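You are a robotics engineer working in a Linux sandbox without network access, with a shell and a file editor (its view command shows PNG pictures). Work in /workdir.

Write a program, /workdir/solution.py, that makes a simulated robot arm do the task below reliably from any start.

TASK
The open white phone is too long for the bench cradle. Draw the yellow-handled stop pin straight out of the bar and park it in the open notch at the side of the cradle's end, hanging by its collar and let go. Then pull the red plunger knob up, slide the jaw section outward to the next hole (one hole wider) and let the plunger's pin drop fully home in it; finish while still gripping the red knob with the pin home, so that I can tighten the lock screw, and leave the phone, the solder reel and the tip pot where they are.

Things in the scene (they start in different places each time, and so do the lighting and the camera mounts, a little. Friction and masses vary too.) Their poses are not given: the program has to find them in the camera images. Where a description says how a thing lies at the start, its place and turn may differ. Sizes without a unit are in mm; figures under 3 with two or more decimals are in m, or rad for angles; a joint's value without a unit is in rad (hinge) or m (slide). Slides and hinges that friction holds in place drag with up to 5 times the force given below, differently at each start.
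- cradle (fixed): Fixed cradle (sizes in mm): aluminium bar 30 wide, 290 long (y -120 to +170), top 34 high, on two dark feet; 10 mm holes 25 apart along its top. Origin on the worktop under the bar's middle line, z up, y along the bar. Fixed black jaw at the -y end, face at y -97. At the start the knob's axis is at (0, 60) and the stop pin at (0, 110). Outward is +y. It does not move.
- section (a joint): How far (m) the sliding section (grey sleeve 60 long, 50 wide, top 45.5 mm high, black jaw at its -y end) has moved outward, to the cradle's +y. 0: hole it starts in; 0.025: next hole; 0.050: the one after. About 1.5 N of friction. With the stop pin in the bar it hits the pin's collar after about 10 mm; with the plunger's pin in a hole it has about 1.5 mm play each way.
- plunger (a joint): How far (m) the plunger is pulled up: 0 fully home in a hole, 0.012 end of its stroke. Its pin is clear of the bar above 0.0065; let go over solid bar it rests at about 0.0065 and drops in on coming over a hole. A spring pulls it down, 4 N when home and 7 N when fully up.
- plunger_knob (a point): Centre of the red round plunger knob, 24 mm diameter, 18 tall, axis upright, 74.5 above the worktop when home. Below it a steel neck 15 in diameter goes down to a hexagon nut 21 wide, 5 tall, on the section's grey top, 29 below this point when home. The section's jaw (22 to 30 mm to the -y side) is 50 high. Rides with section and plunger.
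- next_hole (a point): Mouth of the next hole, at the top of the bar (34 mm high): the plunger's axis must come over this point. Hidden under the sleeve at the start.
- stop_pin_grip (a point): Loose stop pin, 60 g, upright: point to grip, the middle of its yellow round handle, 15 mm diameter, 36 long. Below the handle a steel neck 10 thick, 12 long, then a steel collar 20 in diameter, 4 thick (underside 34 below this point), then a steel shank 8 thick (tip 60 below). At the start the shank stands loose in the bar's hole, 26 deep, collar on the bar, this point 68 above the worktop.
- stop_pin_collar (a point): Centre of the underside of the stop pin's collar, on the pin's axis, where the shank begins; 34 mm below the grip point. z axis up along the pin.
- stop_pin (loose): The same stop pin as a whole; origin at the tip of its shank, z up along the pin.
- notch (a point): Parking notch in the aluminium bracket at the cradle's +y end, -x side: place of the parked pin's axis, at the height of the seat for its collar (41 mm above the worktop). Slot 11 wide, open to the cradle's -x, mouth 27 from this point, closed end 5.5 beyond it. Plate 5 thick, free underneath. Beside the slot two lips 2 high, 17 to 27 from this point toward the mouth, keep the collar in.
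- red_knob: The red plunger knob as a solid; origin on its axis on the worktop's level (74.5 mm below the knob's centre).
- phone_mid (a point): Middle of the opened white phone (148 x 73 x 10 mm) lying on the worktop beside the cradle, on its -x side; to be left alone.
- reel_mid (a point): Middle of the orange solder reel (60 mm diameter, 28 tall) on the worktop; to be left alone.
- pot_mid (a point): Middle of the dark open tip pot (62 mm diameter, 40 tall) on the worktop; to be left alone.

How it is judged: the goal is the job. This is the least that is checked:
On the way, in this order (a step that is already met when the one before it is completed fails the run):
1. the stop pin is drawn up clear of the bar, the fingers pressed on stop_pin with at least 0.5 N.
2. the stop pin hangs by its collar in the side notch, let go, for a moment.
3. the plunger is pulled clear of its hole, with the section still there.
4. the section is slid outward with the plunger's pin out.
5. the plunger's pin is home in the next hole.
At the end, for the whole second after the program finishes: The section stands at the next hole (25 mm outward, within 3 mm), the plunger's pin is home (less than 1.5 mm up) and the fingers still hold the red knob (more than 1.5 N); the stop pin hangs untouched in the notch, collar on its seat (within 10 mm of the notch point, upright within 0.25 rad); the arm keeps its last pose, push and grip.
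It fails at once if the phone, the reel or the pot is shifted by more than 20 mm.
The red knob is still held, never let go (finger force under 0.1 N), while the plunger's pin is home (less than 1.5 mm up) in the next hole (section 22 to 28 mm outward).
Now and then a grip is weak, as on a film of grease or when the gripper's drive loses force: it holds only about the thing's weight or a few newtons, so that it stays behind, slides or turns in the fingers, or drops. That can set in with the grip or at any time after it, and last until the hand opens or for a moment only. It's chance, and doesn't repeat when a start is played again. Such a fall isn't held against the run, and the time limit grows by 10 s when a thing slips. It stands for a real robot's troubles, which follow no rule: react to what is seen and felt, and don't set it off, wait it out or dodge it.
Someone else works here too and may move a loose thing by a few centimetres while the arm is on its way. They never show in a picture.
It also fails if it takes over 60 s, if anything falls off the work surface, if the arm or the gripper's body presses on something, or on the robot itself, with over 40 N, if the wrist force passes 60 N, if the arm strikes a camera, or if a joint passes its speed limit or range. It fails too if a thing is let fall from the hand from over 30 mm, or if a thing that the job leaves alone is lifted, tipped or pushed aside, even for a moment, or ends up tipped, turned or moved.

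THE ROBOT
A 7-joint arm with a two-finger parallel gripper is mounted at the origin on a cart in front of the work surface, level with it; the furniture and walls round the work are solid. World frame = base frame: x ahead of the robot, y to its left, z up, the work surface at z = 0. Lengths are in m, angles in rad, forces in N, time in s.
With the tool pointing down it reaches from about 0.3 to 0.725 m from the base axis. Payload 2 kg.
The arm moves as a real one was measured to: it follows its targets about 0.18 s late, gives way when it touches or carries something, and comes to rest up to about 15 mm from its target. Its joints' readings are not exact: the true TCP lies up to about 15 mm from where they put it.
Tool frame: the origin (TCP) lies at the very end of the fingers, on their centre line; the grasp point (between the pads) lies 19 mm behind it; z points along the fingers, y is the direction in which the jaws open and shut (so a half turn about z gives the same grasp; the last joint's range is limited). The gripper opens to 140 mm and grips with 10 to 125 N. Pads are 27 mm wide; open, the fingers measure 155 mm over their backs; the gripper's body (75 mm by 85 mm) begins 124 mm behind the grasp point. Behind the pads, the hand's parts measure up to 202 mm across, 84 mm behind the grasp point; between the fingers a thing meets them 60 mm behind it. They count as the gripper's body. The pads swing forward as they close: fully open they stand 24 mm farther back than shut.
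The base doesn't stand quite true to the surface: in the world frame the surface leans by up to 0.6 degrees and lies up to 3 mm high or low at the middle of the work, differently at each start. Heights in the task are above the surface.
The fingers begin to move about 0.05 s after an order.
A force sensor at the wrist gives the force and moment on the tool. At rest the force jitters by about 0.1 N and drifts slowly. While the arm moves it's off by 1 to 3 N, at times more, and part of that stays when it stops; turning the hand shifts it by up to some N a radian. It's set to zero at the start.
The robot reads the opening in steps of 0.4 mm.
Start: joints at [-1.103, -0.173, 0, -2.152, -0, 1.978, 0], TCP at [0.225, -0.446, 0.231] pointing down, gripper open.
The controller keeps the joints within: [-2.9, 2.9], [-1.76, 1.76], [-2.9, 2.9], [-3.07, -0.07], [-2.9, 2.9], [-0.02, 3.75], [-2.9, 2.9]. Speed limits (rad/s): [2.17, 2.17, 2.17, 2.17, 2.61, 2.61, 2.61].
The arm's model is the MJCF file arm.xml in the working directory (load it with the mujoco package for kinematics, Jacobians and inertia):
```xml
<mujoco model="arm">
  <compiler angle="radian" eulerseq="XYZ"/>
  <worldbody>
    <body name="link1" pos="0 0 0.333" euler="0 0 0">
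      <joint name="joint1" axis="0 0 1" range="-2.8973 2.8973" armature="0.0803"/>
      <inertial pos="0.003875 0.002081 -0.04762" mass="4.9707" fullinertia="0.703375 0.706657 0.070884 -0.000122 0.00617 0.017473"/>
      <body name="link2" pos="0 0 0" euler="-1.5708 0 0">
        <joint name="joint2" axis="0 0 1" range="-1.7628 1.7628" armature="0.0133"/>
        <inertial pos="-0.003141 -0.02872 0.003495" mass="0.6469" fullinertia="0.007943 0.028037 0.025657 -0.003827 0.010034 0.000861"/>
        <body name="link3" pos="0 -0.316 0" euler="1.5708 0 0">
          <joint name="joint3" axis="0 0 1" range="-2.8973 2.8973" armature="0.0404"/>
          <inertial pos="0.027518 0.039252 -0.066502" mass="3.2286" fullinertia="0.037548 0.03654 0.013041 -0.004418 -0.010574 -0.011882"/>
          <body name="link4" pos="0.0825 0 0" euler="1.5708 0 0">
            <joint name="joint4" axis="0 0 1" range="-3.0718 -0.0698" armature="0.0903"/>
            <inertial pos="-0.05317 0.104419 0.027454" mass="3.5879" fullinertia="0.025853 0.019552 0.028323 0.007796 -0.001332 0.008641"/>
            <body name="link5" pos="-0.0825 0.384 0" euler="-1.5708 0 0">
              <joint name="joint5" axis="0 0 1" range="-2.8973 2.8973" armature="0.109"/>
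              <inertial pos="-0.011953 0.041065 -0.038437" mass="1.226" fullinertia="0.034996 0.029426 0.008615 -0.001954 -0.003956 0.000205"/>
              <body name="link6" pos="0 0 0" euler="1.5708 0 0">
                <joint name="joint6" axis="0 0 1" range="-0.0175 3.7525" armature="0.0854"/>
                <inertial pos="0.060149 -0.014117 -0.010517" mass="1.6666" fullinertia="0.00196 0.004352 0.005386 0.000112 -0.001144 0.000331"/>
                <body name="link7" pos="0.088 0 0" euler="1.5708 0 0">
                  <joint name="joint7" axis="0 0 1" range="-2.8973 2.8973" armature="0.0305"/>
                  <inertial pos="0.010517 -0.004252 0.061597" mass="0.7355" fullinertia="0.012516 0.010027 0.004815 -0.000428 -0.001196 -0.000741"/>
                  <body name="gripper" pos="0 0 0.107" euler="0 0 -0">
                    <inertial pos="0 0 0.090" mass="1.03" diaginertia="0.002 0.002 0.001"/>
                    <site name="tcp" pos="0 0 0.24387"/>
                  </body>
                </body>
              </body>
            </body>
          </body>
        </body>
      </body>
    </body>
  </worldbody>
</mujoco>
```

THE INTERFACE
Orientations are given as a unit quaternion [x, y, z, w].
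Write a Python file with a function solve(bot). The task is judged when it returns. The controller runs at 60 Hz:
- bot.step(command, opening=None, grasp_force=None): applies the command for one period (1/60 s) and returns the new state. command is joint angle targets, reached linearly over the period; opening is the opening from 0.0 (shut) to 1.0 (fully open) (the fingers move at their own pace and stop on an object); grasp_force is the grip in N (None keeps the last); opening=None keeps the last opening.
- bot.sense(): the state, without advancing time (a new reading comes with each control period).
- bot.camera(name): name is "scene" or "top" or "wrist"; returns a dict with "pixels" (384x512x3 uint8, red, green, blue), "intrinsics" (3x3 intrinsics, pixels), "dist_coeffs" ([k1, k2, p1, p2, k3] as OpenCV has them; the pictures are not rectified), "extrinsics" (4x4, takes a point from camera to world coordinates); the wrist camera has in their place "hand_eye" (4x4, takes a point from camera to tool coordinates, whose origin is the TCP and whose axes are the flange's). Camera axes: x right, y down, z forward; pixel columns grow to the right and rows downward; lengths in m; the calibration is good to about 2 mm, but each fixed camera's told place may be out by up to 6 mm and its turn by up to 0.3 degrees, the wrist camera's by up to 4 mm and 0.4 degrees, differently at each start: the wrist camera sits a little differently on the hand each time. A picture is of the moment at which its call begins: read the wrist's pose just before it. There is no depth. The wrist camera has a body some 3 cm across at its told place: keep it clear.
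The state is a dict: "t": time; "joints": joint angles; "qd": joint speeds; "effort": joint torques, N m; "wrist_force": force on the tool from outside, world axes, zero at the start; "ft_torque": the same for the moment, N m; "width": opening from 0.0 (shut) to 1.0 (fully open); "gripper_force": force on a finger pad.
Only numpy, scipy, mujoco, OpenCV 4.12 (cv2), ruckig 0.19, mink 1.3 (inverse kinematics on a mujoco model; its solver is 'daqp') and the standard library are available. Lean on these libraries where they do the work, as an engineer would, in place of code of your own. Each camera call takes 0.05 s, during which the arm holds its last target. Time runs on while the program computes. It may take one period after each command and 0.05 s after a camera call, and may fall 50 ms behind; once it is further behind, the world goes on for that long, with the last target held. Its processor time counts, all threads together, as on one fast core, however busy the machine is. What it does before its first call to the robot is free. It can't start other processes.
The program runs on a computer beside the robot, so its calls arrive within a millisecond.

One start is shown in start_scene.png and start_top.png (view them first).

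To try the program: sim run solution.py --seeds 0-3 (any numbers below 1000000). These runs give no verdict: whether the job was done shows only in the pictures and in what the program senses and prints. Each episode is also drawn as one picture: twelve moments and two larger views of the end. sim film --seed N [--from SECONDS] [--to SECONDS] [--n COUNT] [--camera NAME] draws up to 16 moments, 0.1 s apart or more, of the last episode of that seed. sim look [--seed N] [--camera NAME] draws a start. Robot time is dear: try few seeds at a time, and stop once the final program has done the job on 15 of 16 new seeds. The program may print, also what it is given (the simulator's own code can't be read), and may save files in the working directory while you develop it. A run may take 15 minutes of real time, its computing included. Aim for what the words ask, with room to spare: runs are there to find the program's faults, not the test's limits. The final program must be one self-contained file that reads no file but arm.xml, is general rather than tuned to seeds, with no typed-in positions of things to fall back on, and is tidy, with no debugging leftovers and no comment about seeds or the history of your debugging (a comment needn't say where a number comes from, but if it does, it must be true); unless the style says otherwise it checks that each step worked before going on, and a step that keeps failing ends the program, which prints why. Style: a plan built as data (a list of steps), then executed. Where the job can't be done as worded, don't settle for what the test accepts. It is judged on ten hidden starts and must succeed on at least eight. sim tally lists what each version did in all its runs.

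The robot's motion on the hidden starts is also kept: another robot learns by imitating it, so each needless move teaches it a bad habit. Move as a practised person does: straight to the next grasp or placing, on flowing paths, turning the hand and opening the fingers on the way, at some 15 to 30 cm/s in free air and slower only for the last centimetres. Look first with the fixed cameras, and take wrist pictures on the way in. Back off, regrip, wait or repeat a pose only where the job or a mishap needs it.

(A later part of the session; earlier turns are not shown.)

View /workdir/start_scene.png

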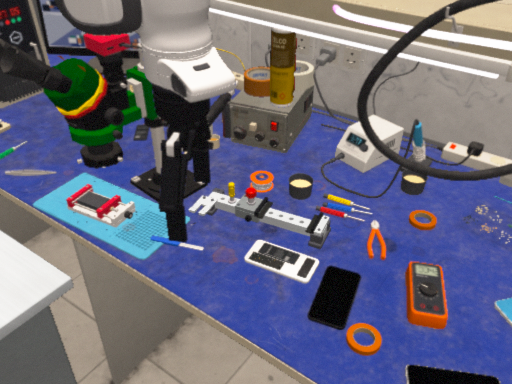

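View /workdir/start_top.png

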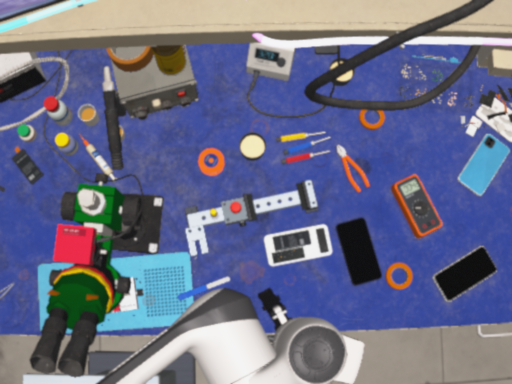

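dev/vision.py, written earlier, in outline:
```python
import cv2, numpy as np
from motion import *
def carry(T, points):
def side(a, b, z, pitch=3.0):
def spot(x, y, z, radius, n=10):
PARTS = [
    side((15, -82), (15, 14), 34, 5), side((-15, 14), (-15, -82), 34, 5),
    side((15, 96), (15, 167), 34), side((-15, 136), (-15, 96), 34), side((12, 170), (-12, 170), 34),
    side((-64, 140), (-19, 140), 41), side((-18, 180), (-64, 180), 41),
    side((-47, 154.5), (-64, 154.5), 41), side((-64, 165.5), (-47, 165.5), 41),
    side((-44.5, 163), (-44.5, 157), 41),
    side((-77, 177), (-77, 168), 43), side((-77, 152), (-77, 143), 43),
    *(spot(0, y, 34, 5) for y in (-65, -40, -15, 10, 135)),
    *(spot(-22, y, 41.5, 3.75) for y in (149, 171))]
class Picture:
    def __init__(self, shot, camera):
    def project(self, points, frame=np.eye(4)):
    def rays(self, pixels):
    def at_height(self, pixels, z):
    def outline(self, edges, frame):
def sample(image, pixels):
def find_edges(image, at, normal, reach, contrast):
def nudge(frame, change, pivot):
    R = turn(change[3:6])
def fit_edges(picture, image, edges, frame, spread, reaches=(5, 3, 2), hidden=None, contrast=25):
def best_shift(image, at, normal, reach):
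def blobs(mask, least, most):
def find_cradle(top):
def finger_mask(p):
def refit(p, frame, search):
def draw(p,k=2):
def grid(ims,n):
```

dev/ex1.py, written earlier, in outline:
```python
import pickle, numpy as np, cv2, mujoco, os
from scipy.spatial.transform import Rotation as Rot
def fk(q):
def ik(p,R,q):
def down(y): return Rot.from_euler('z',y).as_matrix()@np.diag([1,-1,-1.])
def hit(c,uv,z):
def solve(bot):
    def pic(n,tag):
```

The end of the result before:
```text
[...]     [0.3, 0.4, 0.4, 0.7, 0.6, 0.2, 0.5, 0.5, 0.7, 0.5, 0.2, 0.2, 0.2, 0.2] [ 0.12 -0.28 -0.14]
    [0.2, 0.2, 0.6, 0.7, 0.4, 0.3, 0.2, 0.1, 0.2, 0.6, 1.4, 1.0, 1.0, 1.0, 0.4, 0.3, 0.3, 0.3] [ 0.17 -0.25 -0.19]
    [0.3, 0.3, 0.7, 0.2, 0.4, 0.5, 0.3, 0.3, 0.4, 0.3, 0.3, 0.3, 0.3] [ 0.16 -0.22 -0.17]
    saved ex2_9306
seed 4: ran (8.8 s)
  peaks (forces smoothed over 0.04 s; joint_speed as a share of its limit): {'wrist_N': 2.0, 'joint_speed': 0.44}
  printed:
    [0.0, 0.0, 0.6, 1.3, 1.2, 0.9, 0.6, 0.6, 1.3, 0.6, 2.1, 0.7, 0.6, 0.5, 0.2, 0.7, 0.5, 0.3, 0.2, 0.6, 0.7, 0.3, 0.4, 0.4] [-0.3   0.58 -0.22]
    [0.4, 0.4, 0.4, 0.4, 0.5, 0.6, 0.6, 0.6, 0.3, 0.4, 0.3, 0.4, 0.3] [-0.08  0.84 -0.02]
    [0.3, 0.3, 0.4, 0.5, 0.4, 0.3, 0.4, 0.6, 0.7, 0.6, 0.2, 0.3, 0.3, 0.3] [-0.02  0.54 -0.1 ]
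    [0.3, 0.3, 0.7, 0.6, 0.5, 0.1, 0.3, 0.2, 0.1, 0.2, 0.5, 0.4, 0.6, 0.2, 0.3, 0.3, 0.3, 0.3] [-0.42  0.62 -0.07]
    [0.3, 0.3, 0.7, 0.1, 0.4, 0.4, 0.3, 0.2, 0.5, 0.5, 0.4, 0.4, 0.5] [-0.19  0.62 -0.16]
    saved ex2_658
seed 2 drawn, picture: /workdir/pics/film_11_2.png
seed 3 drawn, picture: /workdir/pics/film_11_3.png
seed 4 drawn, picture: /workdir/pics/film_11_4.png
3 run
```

```bash
cd /workdir; cat > dev/t2.py <<'E'
import sys,pickle,time,glob; sys.path.insert(0,'dev')
import vision
from vision import *
from ex1 import fk
np.set_printoptions(precision=2,suppress=True,linewidth=200);cv2.setNumThreads(1)
CRADLE_EDGES[CRADLE_EDGES[:,2]>.04,0]-=.002
ims=[];L=[]
for f in sorted(glob.glob('dev/ex2_*.pkl'))+['dev/ex1_471.pkl']:
  log,pics=pickle.load(open(f,'rb'))[:2]
  F0=find_cradle(Picture(pics[0],np.array(pics[0]['extrinsics'])))[0];print(f,show(F0@pose([0,.11,.05])))
  for c in [c for c in pics if c['name']=='wrist'][1:]:
    p=Picture(c,pose(*fk(c['s']['joints']))@c['hand_eye']);t=time.time();F,mt=refit(p,F0,35);print(round(c['s']['t'],2),show(F@pose([0,.11,.05])),mt.mean().round(2),fit_edges.dbg[4][mt].std().round(2),fit_edges.dbg[5][6].round(2));ims.append(draw(p))
    if 'ex2' in f:L.append(np.where(fit_edges.dbg[3],fit_edges.dbg[4],np.nan))
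i=0
for P in PARTS: print(P[0,:3]*1e3,np.nanmedian(np.array(L)[:,i:i+len(P)],0));i+=len(P)
cv2.imwrite('dev/a.png',grid([ims[i] for i in(0,3,15,27)],2))
E
OMP_NUM_THREADS=1 python3 dev/t2.py 2>&1 | grep -v -i warn
```

View /workdir/dev/a.png

```text
  for P in PARTS: print(P[0,:3]*1e3,np.nanmedian(np.array(L)[:,i:i+len(P)],0));i+=len(P)
dev/ex2_658.pkl [ 598.43 -313.6    50.      0.      0.    -15.14]
1.63 [ 600.31 -333.7    47.89   -1.06   -0.31  -15.41] 0.62 0.22 0.41
2.08 [ 600.91 -333.22   49.08   -1.06   -0.37  -15.44] 0.57 0.22 0.49
2.53 [ 600.76 -332.59   48.29   -0.8    -0.62  -15.43] 0.59 0.22 0.55
3.28 [ 601.12 -331.36   45.13   -0.28    0.66  -15.2 ] 0.58 0.27 0.51
3.85 [ 601.53 -331.57   49.97   -0.74    0.36  -15.19] 0.28 0.19 0.29
4.6 [ 601.82 -331.28   47.77   -0.18   -0.36  -15.12] 0.22 0.2 0.33
5.43 [ 600.4  -331.48   46.76   -0.88   -0.53  -15.41] 0.56 0.2 0.43
6.18 [ 600.39 -331.24   47.13   -2.06   -0.4   -15.32] 0.76 0.25 0.35
6.65 [ 600.43 -331.78   46.9    -1.14   -0.15  -15.49] 0.65 0.24 0.37
7.4 [ 600.53 -331.42   48.18   -1.83   -0.51  -15.45] 0.6 0.21 0.32
dev/ex2_9306.pkl [ 502.57 -337.43   50.      0.      0.     -0.37]
1.32 [ 497.96 -351.36   47.37   -1.03   -0.69   -1.1 ] 0.67 0.2 0.36
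1.77 [ 498.39 -351.04   47.82   -0.66   -0.67   -1.18] 0.67 0.21 0.36
2.22 [ 498.49 -350.28   47.37   -0.88   -0.61   -1.12] 0.64 0.23 0.26
2.97 [ 498.93 -349.29   48.49   -1.37   -0.84   -0.92] 0.55 0.23 0.14
3.53 [ 498.45 -349.46   48.01   -0.38   -1.11   -1.17] 0.43 0.23 0.36
4.28 [ 499.07 -348.92   48.62    0.02   -0.79   -0.53] 0.19 0.16 0.19
5.12 [ 498.31 -349.32   46.98   -1.27   -0.59   -1.04] 0.71 0.23 0.21
5.87 [ 498.27 -348.92   45.57   -1.94   -0.58   -1.02] 0.82 0.23 0.26
6.33 [ 498.34 -349.11   45.93   -1.6    -0.59   -1.  ] 0.76 0.21 0.31
7.08 [ 498.54 -349.55   46.54   -0.89   -0.76   -1.02] 0.67 0.24 0.17
dev/ex2_9933.pkl [ 554.15 -307.36   50.     -0.     -0.    -14.72]
1.5 [ 546.57 -329.04   45.92   -0.93   -0.66  -15.59] 0.7 0.19 0.34
1.95 [ 545.71 -329.     46.42   -0.49   -0.66  -15.48] 0.66 0.22 0.37
2.4 [ 545.62 -328.47   46.43   -0.45   -0.99  -15.58] 0.6 0.22 0.24
3.15 [ 545.91 -327.29   47.81   -1.82   -0.93  -15.46] 0.55 0.19 0.32
3.72 [ 545.3  -327.18   46.83   -0.02   -0.74  -15.64] 0.38 0.16 0.33
4.47 [ 545.98 -327.1    48.87   -0.28   -0.72  -15.06] 0.17 0.17 0.23
5.3 [ 545.54 -327.95   45.89   -0.92   -1.08  -15.39] 0.68 0.22 0.26
6.05 [ 545.57 -327.28   44.51   -1.45   -0.27  -15.43] 0.8 0.25 0.27
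6.52 [ 545.63 -327.2    44.8    -1.23   -0.54  -15.39] 0.73 0.22 0.26
7.27 [ 545.81 -327.46   45.87   -1.13   -0.44  -15.39] 0.63 0.2 0.16
dev/ex1_471.pkl [ 486.22 -277.27   50.     -0.     -0.    -17.04]
2.75 [ 486.39 -293.61   57.19   -0.89   -0.63  -16.91] 0.96 0.2 0.25
4.55 [ 486.66 -291.15   56.03   -1.16   -0.91  -16.81] 0.93 0.22 0.29
5.15 [ 486.67 -291.14   55.99   -1.16   -0.9   -16.8 ] 0.92 0.23 0.28
5.7 [ 486.69 -291.14   55.98   -1.18   -0.9   -16.8 ] 0.93 0.22 0.29
6.25 [ 486.68 -291.16   56.01   -1.16   -0.89  -16.8 ] 0.93 0.23 0.28
6.8 [ 486.67 -291.14   56.02   -1.16   -0.9   -16.8 ] 0.93 0.23 0.28
7.85 [ 486.41 -291.02   55.91   -1.17   -1.7   -16.8 ] 0.93 0.22 0.27
8.9 [ 486.41 -291.04   55.95   -1.16   -1.67  -16.8 ] 0.93 0.22 0.26
9.95 [ 486.31 -291.15   56.96   -0.76   -1.9   -16.79] 0.93 0.21 0.21
11.0 [ 486.33 -291.17   56.92   -0.78   -1.87  -16.8 ] 0.93 0.21 0.21
12.05 [ 486.34 -291.18   56.95   -0.73   -1.83  -16.79] 0.93 0.22 0.21
13.1 [ 486.38 -291.19   56.9    -0.77   -1.82  -16.8 ] 0.93 0.22 0.21
14.65 [ 487.27 -290.41   56.46   -1.36   -1.31  -16.83] 0.75 0.22 0.28
16.25 [ 485.36 -291.28   55.26   -1.07   -1.28  -16.77] 0.95 0.22 0.22
18.15 [ 481.12 -297.9    50.58   -1.95   -0.52  -17.25] 0.95 0.24 0.63
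20.1 [ 485.28 -297.14   55.46   -1.22   -1.25  -17.16] 0.99 0.2 0.45
[ 15. -82.  34.] [ nan  nan  nan  nan  nan  nan  nan  nan  nan  nan 0.1  0.12 0.17 0.39 0.26 0.23 0.16 0.24 0.24 0.18]
[-15.  14.  34.] [ 0.24  0.23  0.22  0.16  0.16  0.15  0.18  0.2  -0.07  0.15   nan   nan   nan   nan   nan   nan   nan   nan   nan   nan]
[15. 96. 34.] [0.2  0.17 0.2  0.16 0.18 0.17 0.15 0.14 0.13 0.14 0.15 0.16 0.19 0.14 0.11 0.12 0.22 0.29 0.09 0.11 0.12 0.11 0.11 0.11 0.09]
[-15. 136.  34.] [0.36 0.32 0.32 0.29 0.29 0.28 0.26 0.27 0.24 0.21 0.22 0.26 0.19 0.2 ]
[ 12. 170.  34.] [-0.06  0.04  0.03  0.03  0.02  0.02  0.01  0.02  0.07]
[-64. 140.  41.] [-0.11 -0.1  -0.14 -0.14 -0.13 -0.09 -0.19 -0.18 -0.15 -0.11 -0.08 -0.14 -0.08 -0.03  0.01  0.02]
[-18. 180.  41.] [-0.05 -0.01 -0.07 -0.02 -0.02 -0.06 -0.11 -0.07 -0.09 -0.18 -0.17 -0.14 -0.13 -0.14 -0.17 -0.17]
[-47.  154.5  41. ] [-0.02 -0.04 -0.04  0.01  0.01 -0.05 -0.05]
[-64.  165.5  41. ] [ 0.04  0.    0.03  0.02 -0.04 -0.05 -0.03]
[-44.5 163.   41. ] [ 0.08 -0.01  0.08]
[-77. 177.  43.] [ 0.08  0.05 -0.   -0.01]
[-77. 152.  43.] [0.05 0.07 0.07 0.09]
[  5. -65.  34.] [nan nan nan nan nan nan nan nan nan nan]
[  5. -40.  34.] [  nan   nan -0.64 -0.55   nan   nan   nan   nan   nan   nan]
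[  5. -15.  34.] [-0.   -0.11 -0.08 -0.14 -0.11 -0.05 -0.01 -0.03 -0.   -0.05]
[ 5. 10. 34.] [-0.09 -0.13 -0.03  0.03 -0.   -0.15 -0.03  0.13  0.19  0.06]
[  5. 135.  34.] [ 0.19  0.19  0.11 -0.04  0.    0.09  0.13  0.09  0.1   0.18]
[-18.25 149.    41.5 ] [-0.15 -0.23 -0.25 -0.3  -0.18  0.07 -0.07 -0.03 -0.13 -0.19]
[-18.25 171.    41.5 ] [-0.2  -0.14 -0.16 -0.2  -0.12 -0.04 -0.1  -0.24 -0.28 -0.26]
```

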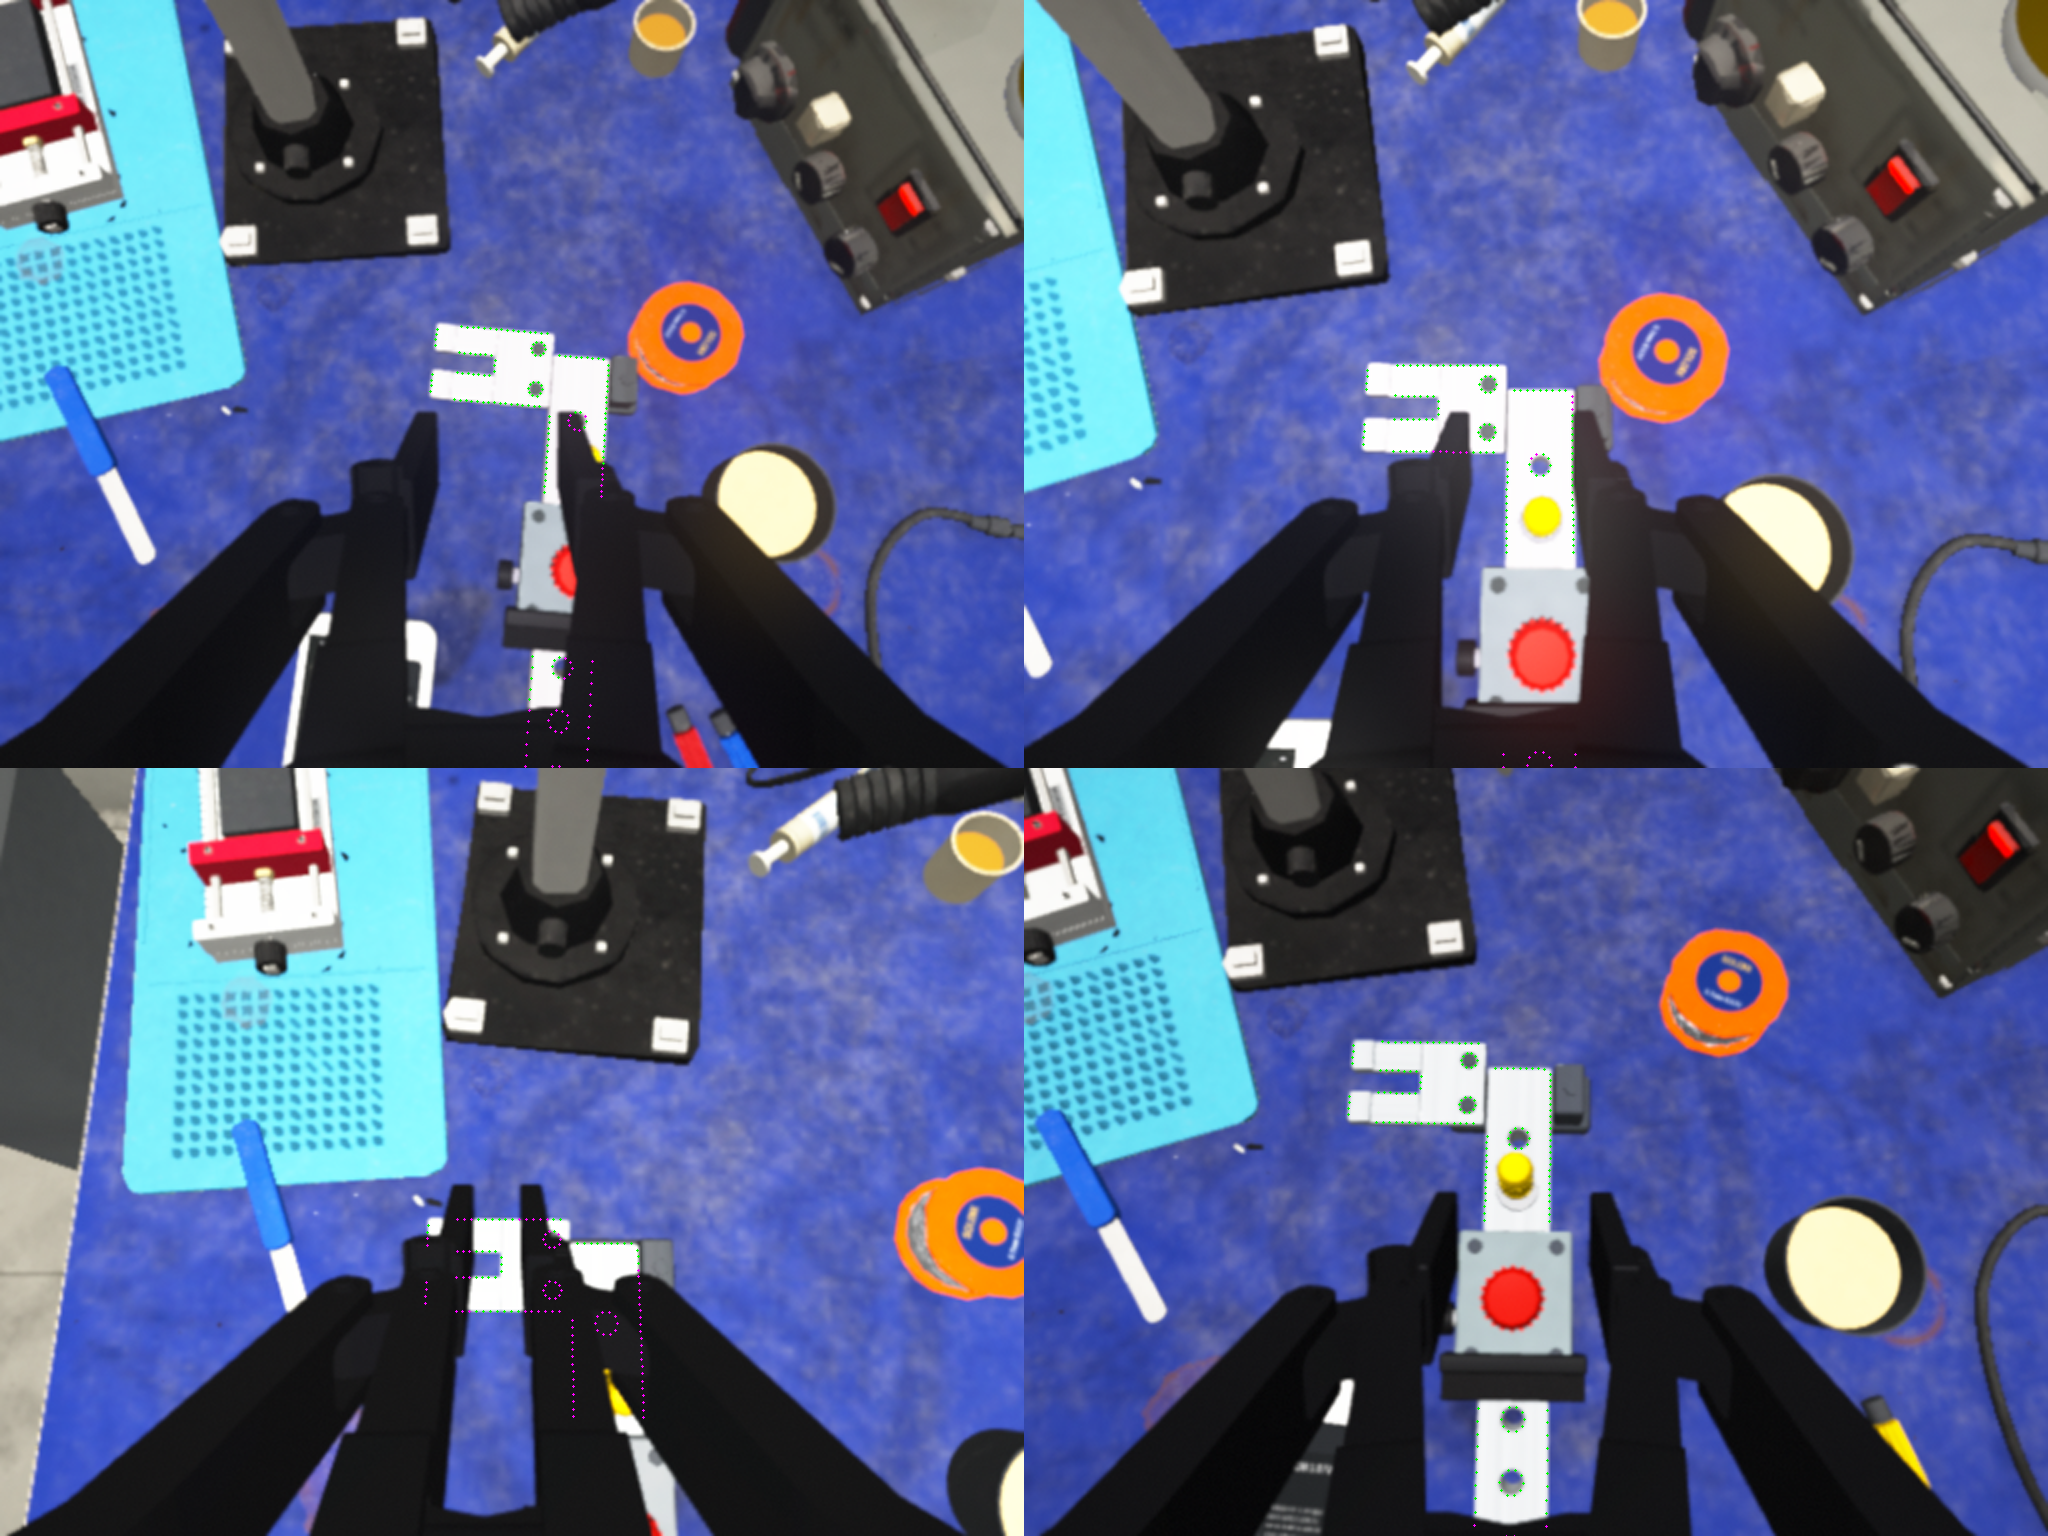

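```bash
cd /workdir; cat > dev/t3.py <<'E'
import sys,pickle,time,glob; sys.path.insert(0,'dev')
from vision import *
from ex1 import fk
np.set_printoptions(precision=2,suppress=True,linewidth=200);cv2.setNumThreads(1)
CRADLE_EDGES[CRADLE_EDGES[:,2]>.04,0]-=.002
def tips(w):
    h=w/2;z=-24 if w>130 else 0
    return np.vstack([side((9,h),(-10,h),z,2),side((-10,-h),(9,-h),z,2),side((-13.5,h+1.5),(-13.5,h+5),z,.7),side((-13.5,-h-5),(-13.5,-h-1.5),z,.7)])
ims=[]
def cal(c,F=None):
    p=Picture(c,np.array(c['hand_eye']));E=tips(c['s']['width']*140);im=np.maximum(p.r,p.b);im=im*im/255
    first=F is None
    if first:
        at,n=p.outline(E,np.eye(4));a=E[:,:3].mean(0);F=pose(p.at_height(p.project(a)+best_shift(np.minimum(im,40),at,n,16),a[2])[0]-a)
    F,m=fit_edges(p,im,E,F,[.004,.004,.004,1e-5,1e-5,.007] if first else [.004,.004]+[1e-5]*4,(5,3,2),contrast=8)
    print('  ',round(c['s']['width']*140,1),show(F),m.mean().round(2),fit_edges.dbg[5][6].round(2),fit_edges.dbg[4][m].std().round(2));ims.append(draw(p,4)[760:1120,400:1650]);return F
for k in range(6):
    d=pickle.load(open(f'dev/start{k}.pkl','rb'));cal(dict(d['wrist'],s=d['s']))
for f in sorted(glob.glob('dev/ex2_*.pkl'))+['dev/ex1_471.pkl']:
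  log,pics=pickle.load(open(f,'rb'))[:2];W=[c for c in pics if c['name']=='wrist'];print(f)
  F=cal(W[0])
  for c in W[2:11:2]: cal(c,F)
  X=find_cradle(Picture(pics[0],np.array(pics[0]['extrinsics'])))[0]
  for c in W[1:11]:
    p=Picture(c,pose(*fk(c['s']['joints']))@inv(F)@c['hand_eye']);Y,_=refit(p,X,35)
    Y,m=fit_edges(p,p.r**2/255,CRADLE_EDGES,Y,[.01]*3+[.02]*3,(2,2),finger_mask(p));print('     ',show(Y@pose([0,.11,.05])),fit_edges.dbg[4][m].std().round(2),fit_edges.dbg[5][6].round(2),end='')
    for im,cn,r in((p.g-p.b,(0,.11,.086),7.5),(p.r-p.g,(0,.06,.0835),12)):
        E=spot(0,0,0,r,40);E[:,3:]*=-1
        Z,m=fit_edges(p,im,E,Y@pose(cn),[.004,.004,1e-4]+[1e-5]*3,(4,3,3),finger_mask(p));print(show(inv(Y)@Z)[:2],m.mean(),fit_edges.dbg[5][6].round(2),end='')
    print()
cv2.imwrite('dev/a.png',grid([ims[i] for i in(0,3,8,9)],1))
E
OMP_NUM_THREADS=1 python3 -W ignore dev/t3.py
```

View /workdir/dev/a.png

```text
   140.1 [ 2.89 -0.89  0.61 -0.   -0.   -0.04] 0.79 -0.01 0.17
   140.1 [ 0.11 -0.01 -1.71 -0.   -0.   -0.16] 0.97 0.01 0.25
   140.1 [ 2.57 -0.95 -0.97 -0.   -0.   -0.43] 1.0 0.01 0.19
   140.1 [ 1.77  2.52 -0.92  0.   -0.   -0.05] 0.82 0.01 0.26
   140.1 [-2.73 -1.09  1.59  0.   -0.    0.23] 1.0 -0.02 0.15
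   140.1 [-0.46 -0.11  3.01 -0.    0.   -0.32] 1.0 -0.03 0.19
dev/ex2_658.pkl
   140.1 [-0.48 -0.1   3.01 -0.    0.   -0.34] 1.0 -0.03 0.19
   40.1 [-0.29  0.06  3.01 -0.   -0.   -0.34] 0.91 0.22 0.22
   33.9 [-0.55 -0.21  3.01 -0.    0.   -0.34] 1.0 0.46 0.24
   15.2 [-0.53 -0.07  3.01 -0.    0.   -0.34] 1.0 -0.09 0.19
   44.0 [-0.25 -0.13  3.01  0.    0.   -0.34] 1.0 0.07 0.17
   23.8 [-0.37 -0.25  3.01  0.    0.   -0.34] 1.0 0.07 0.14
      [ 599.66 -335.25   50.48   -1.47   -0.23  -15.7 ] 0.18 0.27[ -0.54 109.85] 0.25 0.06[-0.26 61.05] 0.375 0.07
      [ 600.01 -334.55   51.19   -1.48   -0.1   -15.72] 0.2 0.39[  0.1  110.01] 1.0 -0.53[ 0.1  61.32] 1.0 -0.18
      [ 599.81 -333.9    51.29   -1.46   -0.9   -15.76] 0.19 0.45[  0.89 110.  ] 1.0 -0.62[ 0.93 61.31] 0.975 -0.08
      [ 600.42 -332.85   47.73   -0.52    0.81  -15.41] 0.26 0.4[ -0.5  110.52] 1.0 -0.52[-0.55 60.98] 0.825 0.13
      [ 600.66 -333.16   52.39   -1.13    0.44  -15.43] 0.16 0.18[  0. 110.] 0.0 0.0[ 0. 60.] 0.0 0.0
      [ 600.74 -333.03   49.54   -0.26   -0.54  -15.43] 0.2 0.19[ -3.92 114.85] 0.2 0.02[ 0. 60.] 0.0 0.0
      [ 599.62 -333.12   49.67   -1.39   -0.22  -15.86] 0.18 0.26[  0.46 108.88] 0.4 0.47[ 0.29 60.95] 0.55 -0.2
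      [ 599.7  -332.76   49.76   -2.12   -0.75  -15.63] 0.2 0.13[  0.89 109.06] 0.875 -0.87[ 0.63 59.8 ] 0.65 -0.19
      [ 599.9  -333.31   49.29   -1.31    0.06  -15.78] 0.21 0.2[  0.06 109.89] 0.75 -0.6[-0.23 60.82] 0.475 -0.31
      [ 599.96 -332.97   50.79   -2.08   -0.25  -15.73] 0.19 0.18[  0.44 108.89] 0.575 -0.33[ 0.31 60.19] 0.675 -0.4
dev/ex2_9306.pkl
   140.1 [ 0.11 -0.01 -1.71 -0.   -0.   -0.16] 0.97 0.01 0.25
   40.1 [ 0.45  0.03 -1.71 -0.   -0.   -0.16] 1.0 0.09 0.14
   33.9 [ 0.37 -0.04 -1.71 -0.   -0.   -0.16] 0.88 -0.13 0.21
   15.2 [ 0.13 -0.06 -1.71  0.    0.   -0.16] 1.0 0.17 0.34
   44.0 [ 0.65 -0.18 -1.71 -0.   -0.   -0.16] 0.97 -0.12 0.14
   23.8 [ 1.33  1.35 -1.71 -0.   -0.   -0.16] 1.0 -1.48 0.19
      [ 497.75 -350.62   45.78   -1.2    -0.84   -1.26] 0.17 0.2[ -0.36 108.5 ] 0.3 0.0[ 0.49 61.14] 0.6 -0.04
      [ 498.17 -350.12   46.11   -0.81   -0.6    -1.32] 0.19 0.2[  0.86 110.19] 0.95 -0.48[ 0.61 61.46] 1.0 -0.25
      [ 498.27 -349.4    46.01   -1.06   -0.81   -1.26] 0.17 0.04[  0.93 109.85] 0.9 -0.53[ 0.78 61.35] 0.775 -0.18
      [ 498.43 -348.47   47.73   -1.73   -1.53   -1.24] 0.16 -0.05[  1.69 109.42] 1.0 -0.55[ 1.56 60.81] 0.55 0.19
      [ 498.21 -348.55   46.32   -0.71   -1.03   -1.27] 0.2 0.22[  0. 110.] 0.0 0.0[ 0.91 62.01] 0.25 0.04
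      [ 498.63 -348.22   46.71    0.07   -1.36   -0.76] 0.14 0.1[  0.5  112.34] 0.075 -0.01[-0.45 63.5 ] 0.075 0.01
      [ 498.15 -348.46   45.53   -1.38   -0.87   -1.19] 0.21 -0.0[  0.47 108.87] 0.625 -0.34[ 0.21 60.41] 0.525 -0.28
      [ 498.25 -348.11   44.34   -1.95   -0.63   -1.17] 0.2 0.03[  0.78 108.48] 0.675 -0.62[ 0.39 59.36] 0.55 -0.31
      [ 498.29 -348.39   44.83   -1.56   -0.74   -1.17] 0.21 0.03[  0.8  108.94] 0.7 -0.68[ 0.97 59.66] 0.45 -0.32
      [ 498.45 -348.62   45.31   -1.07   -0.82   -1.21] 0.18 -0.05[  0.87 109.42] 0.725 -0.5[ 0.2 60.8] 0.55 -0.34
dev/ex2_9933.pkl
   140.1 [ 2.76 -0.89  0.61 -0.   -0.   -0.15] 0.82 -0.01 0.24
   40.1 [ 3.28 -0.84  0.61  0.   -0.   -0.15] 0.91 0.14 0.16
   33.9 [ 3.44 -0.9   0.61  0.   -0.   -0.15] 0.97 -0.09 0.21
   15.2 [ 3.35 -0.88  0.61 -0.   -0.   -0.15] 1.0 -0.27 0.24
   44.0 [ 3.5  -1.    0.61  0.   -0.   -0.15] 1.0 -0.01 0.2
   23.8 [ 3.1  -0.89  0.61  0.   -0.   -0.15] 1.0 0.1 0.16
      [ 545.91 -326.55   47.35   -0.99   -0.96  -15.74] 0.16 0.12[ -0.08 108.86] 0.4 -0.09[ 0.36 60.95] 0.7 -0.49
      [ 545.17 -326.46   48.23   -0.6    -0.97  -15.62] 0.19 0.23[  0.87 110.49] 1.0 -0.66[ 0.75 61.64] 0.9 -0.34
      [ 545.2  -325.96   48.11   -0.51   -1.06  -15.7 ] 0.18 0.02[  0.94 110.75] 1.0 -0.69[ 0.87 62.01] 0.925 -0.42
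      [ 545.45 -324.7    49.92   -2.13   -1.21  -15.55] 0.18 0.06[  1.08 109.46] 1.0 -0.81[ 1.15 61.28] 0.725 -0.46
      [ 544.68 -324.82   49.14    0.     -1.27  -15.8 ] 0.18 0.14[  0. 110.] 0.0 0.0[ 1.22 63.49] 0.175 0.0
      [ 545.48 -324.72   49.89   -0.45   -0.92  -15.21] 0.16 0.18[  0.11 111.85] 0.1 -0.01[ 0. 60.] 0.0 0.0
      [ 545.13 -325.56   47.71   -0.92   -1.23  -15.52] 0.16 0.01[  0.67 109.07] 0.775 -0.22[ 0.59 61.22] 0.625 -0.52
      [ 545.23 -324.73   46.18   -1.5    -0.51  -15.54] 0.2 0.05[  0.43 108.74] 0.675 -0.64[ 0.32 60.2 ] 0.675 -0.7
      [ 545.27 -324.82   46.71   -1.07   -0.66  -15.55] 0.18 -0.0[  0.62 109.31] 0.7 -0.68[ 0.73 59.69] 0.525 -0.07
      [ 545.35 -325.02   47.4    -0.92   -0.66  -15.54] 0.16 -0.04[  0.56 109.49] 0.75 -0.51[ 0.28 61.11] 0.675 -0.68
dev/ex1_471.pkl
   140.1 [ 2.57 -0.95 -0.97 -0.   -0.   -0.43] 1.0 0.01 0.19
   41.9 [ 2.83 -1.01 -0.98 -0.   -0.   -0.43] 0.94 0.19 0.24
   14.8 [ 2.86 -0.86 -0.97 -0.   -0.   -0.43] 0.94 -0.12 0.26
   35.0 [ 2.85 -0.97 -0.97  0.   -0.   -0.43] 0.97 -0.08 0.23
   35.0 [ 2.8  -0.98 -0.97  0.   -0.   -0.43] 1.0 -0.03 0.27
   35.0 [ 2.92 -0.9  -0.97 -0.   -0.   -0.43] 1.0 -0.14 0.24
      [ 483.47 -293.69   55.87   -1.04   -0.99  -17.37] 0.16 0.07[ -0.32 110.35] 0.825 -0.8[-1.7  61.55] 0.85 0.23
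      [ 483.5  -291.2    55.26   -1.11   -1.7   -17.25] 0.21 0.0[ -0.74 109.98] 0.525 -0.06[-1.11 61.37] 0.6 0.36
      [ 483.48 -291.2    55.31   -1.1    -1.72  -17.25] 0.22 -0.02[ -0.51 110.37] 0.475 -0.22[-1.09 61.41] 0.6 0.37
      [ 483.51 -291.2    55.27   -1.12   -1.7   -17.25] 0.21 -0.01[ -0.7  110.59] 0.25 0.09[-1.09 61.35] 0.6 0.37
      [ 483.5  -291.21   55.27   -1.11   -1.71  -17.25] 0.21 -0.01[ -0.86 109.87] 0.275 0.1[-1.1  61.35] 0.6 0.35
      [ 483.51 -291.19   55.21   -1.14   -1.63  -17.24] 0.22 -0.01[ -1.   109.68] 0.375 0.32[-1.12 61.32] 0.6 0.36
      [ 483.5  -291.05   54.91   -1.25   -1.94  -17.24] 0.21 0.01[ -0.76 109.55] 0.425 0.46[-0.88 61.08] 0.55 0.32
      [ 483.5  -291.07   54.92   -1.25   -1.92  -17.25] 0.21 0.01[ -0.74 109.56] 0.4 0.44[-0.86 61.07] 0.55 0.33
      [ 483.44 -291.12   55.49   -1.05   -2.04  -17.23] 0.19 -0.02[ -0.98 109.79] 0.45 0.61[-0.78 61.46] 0.575 0.34
      [ 483.44 -291.13   55.49   -1.06   -2.07  -17.24] 0.19 -0.02[ -1.03 109.95] 0.35 0.53[-0.75 61.43] 0.55 0.35
```

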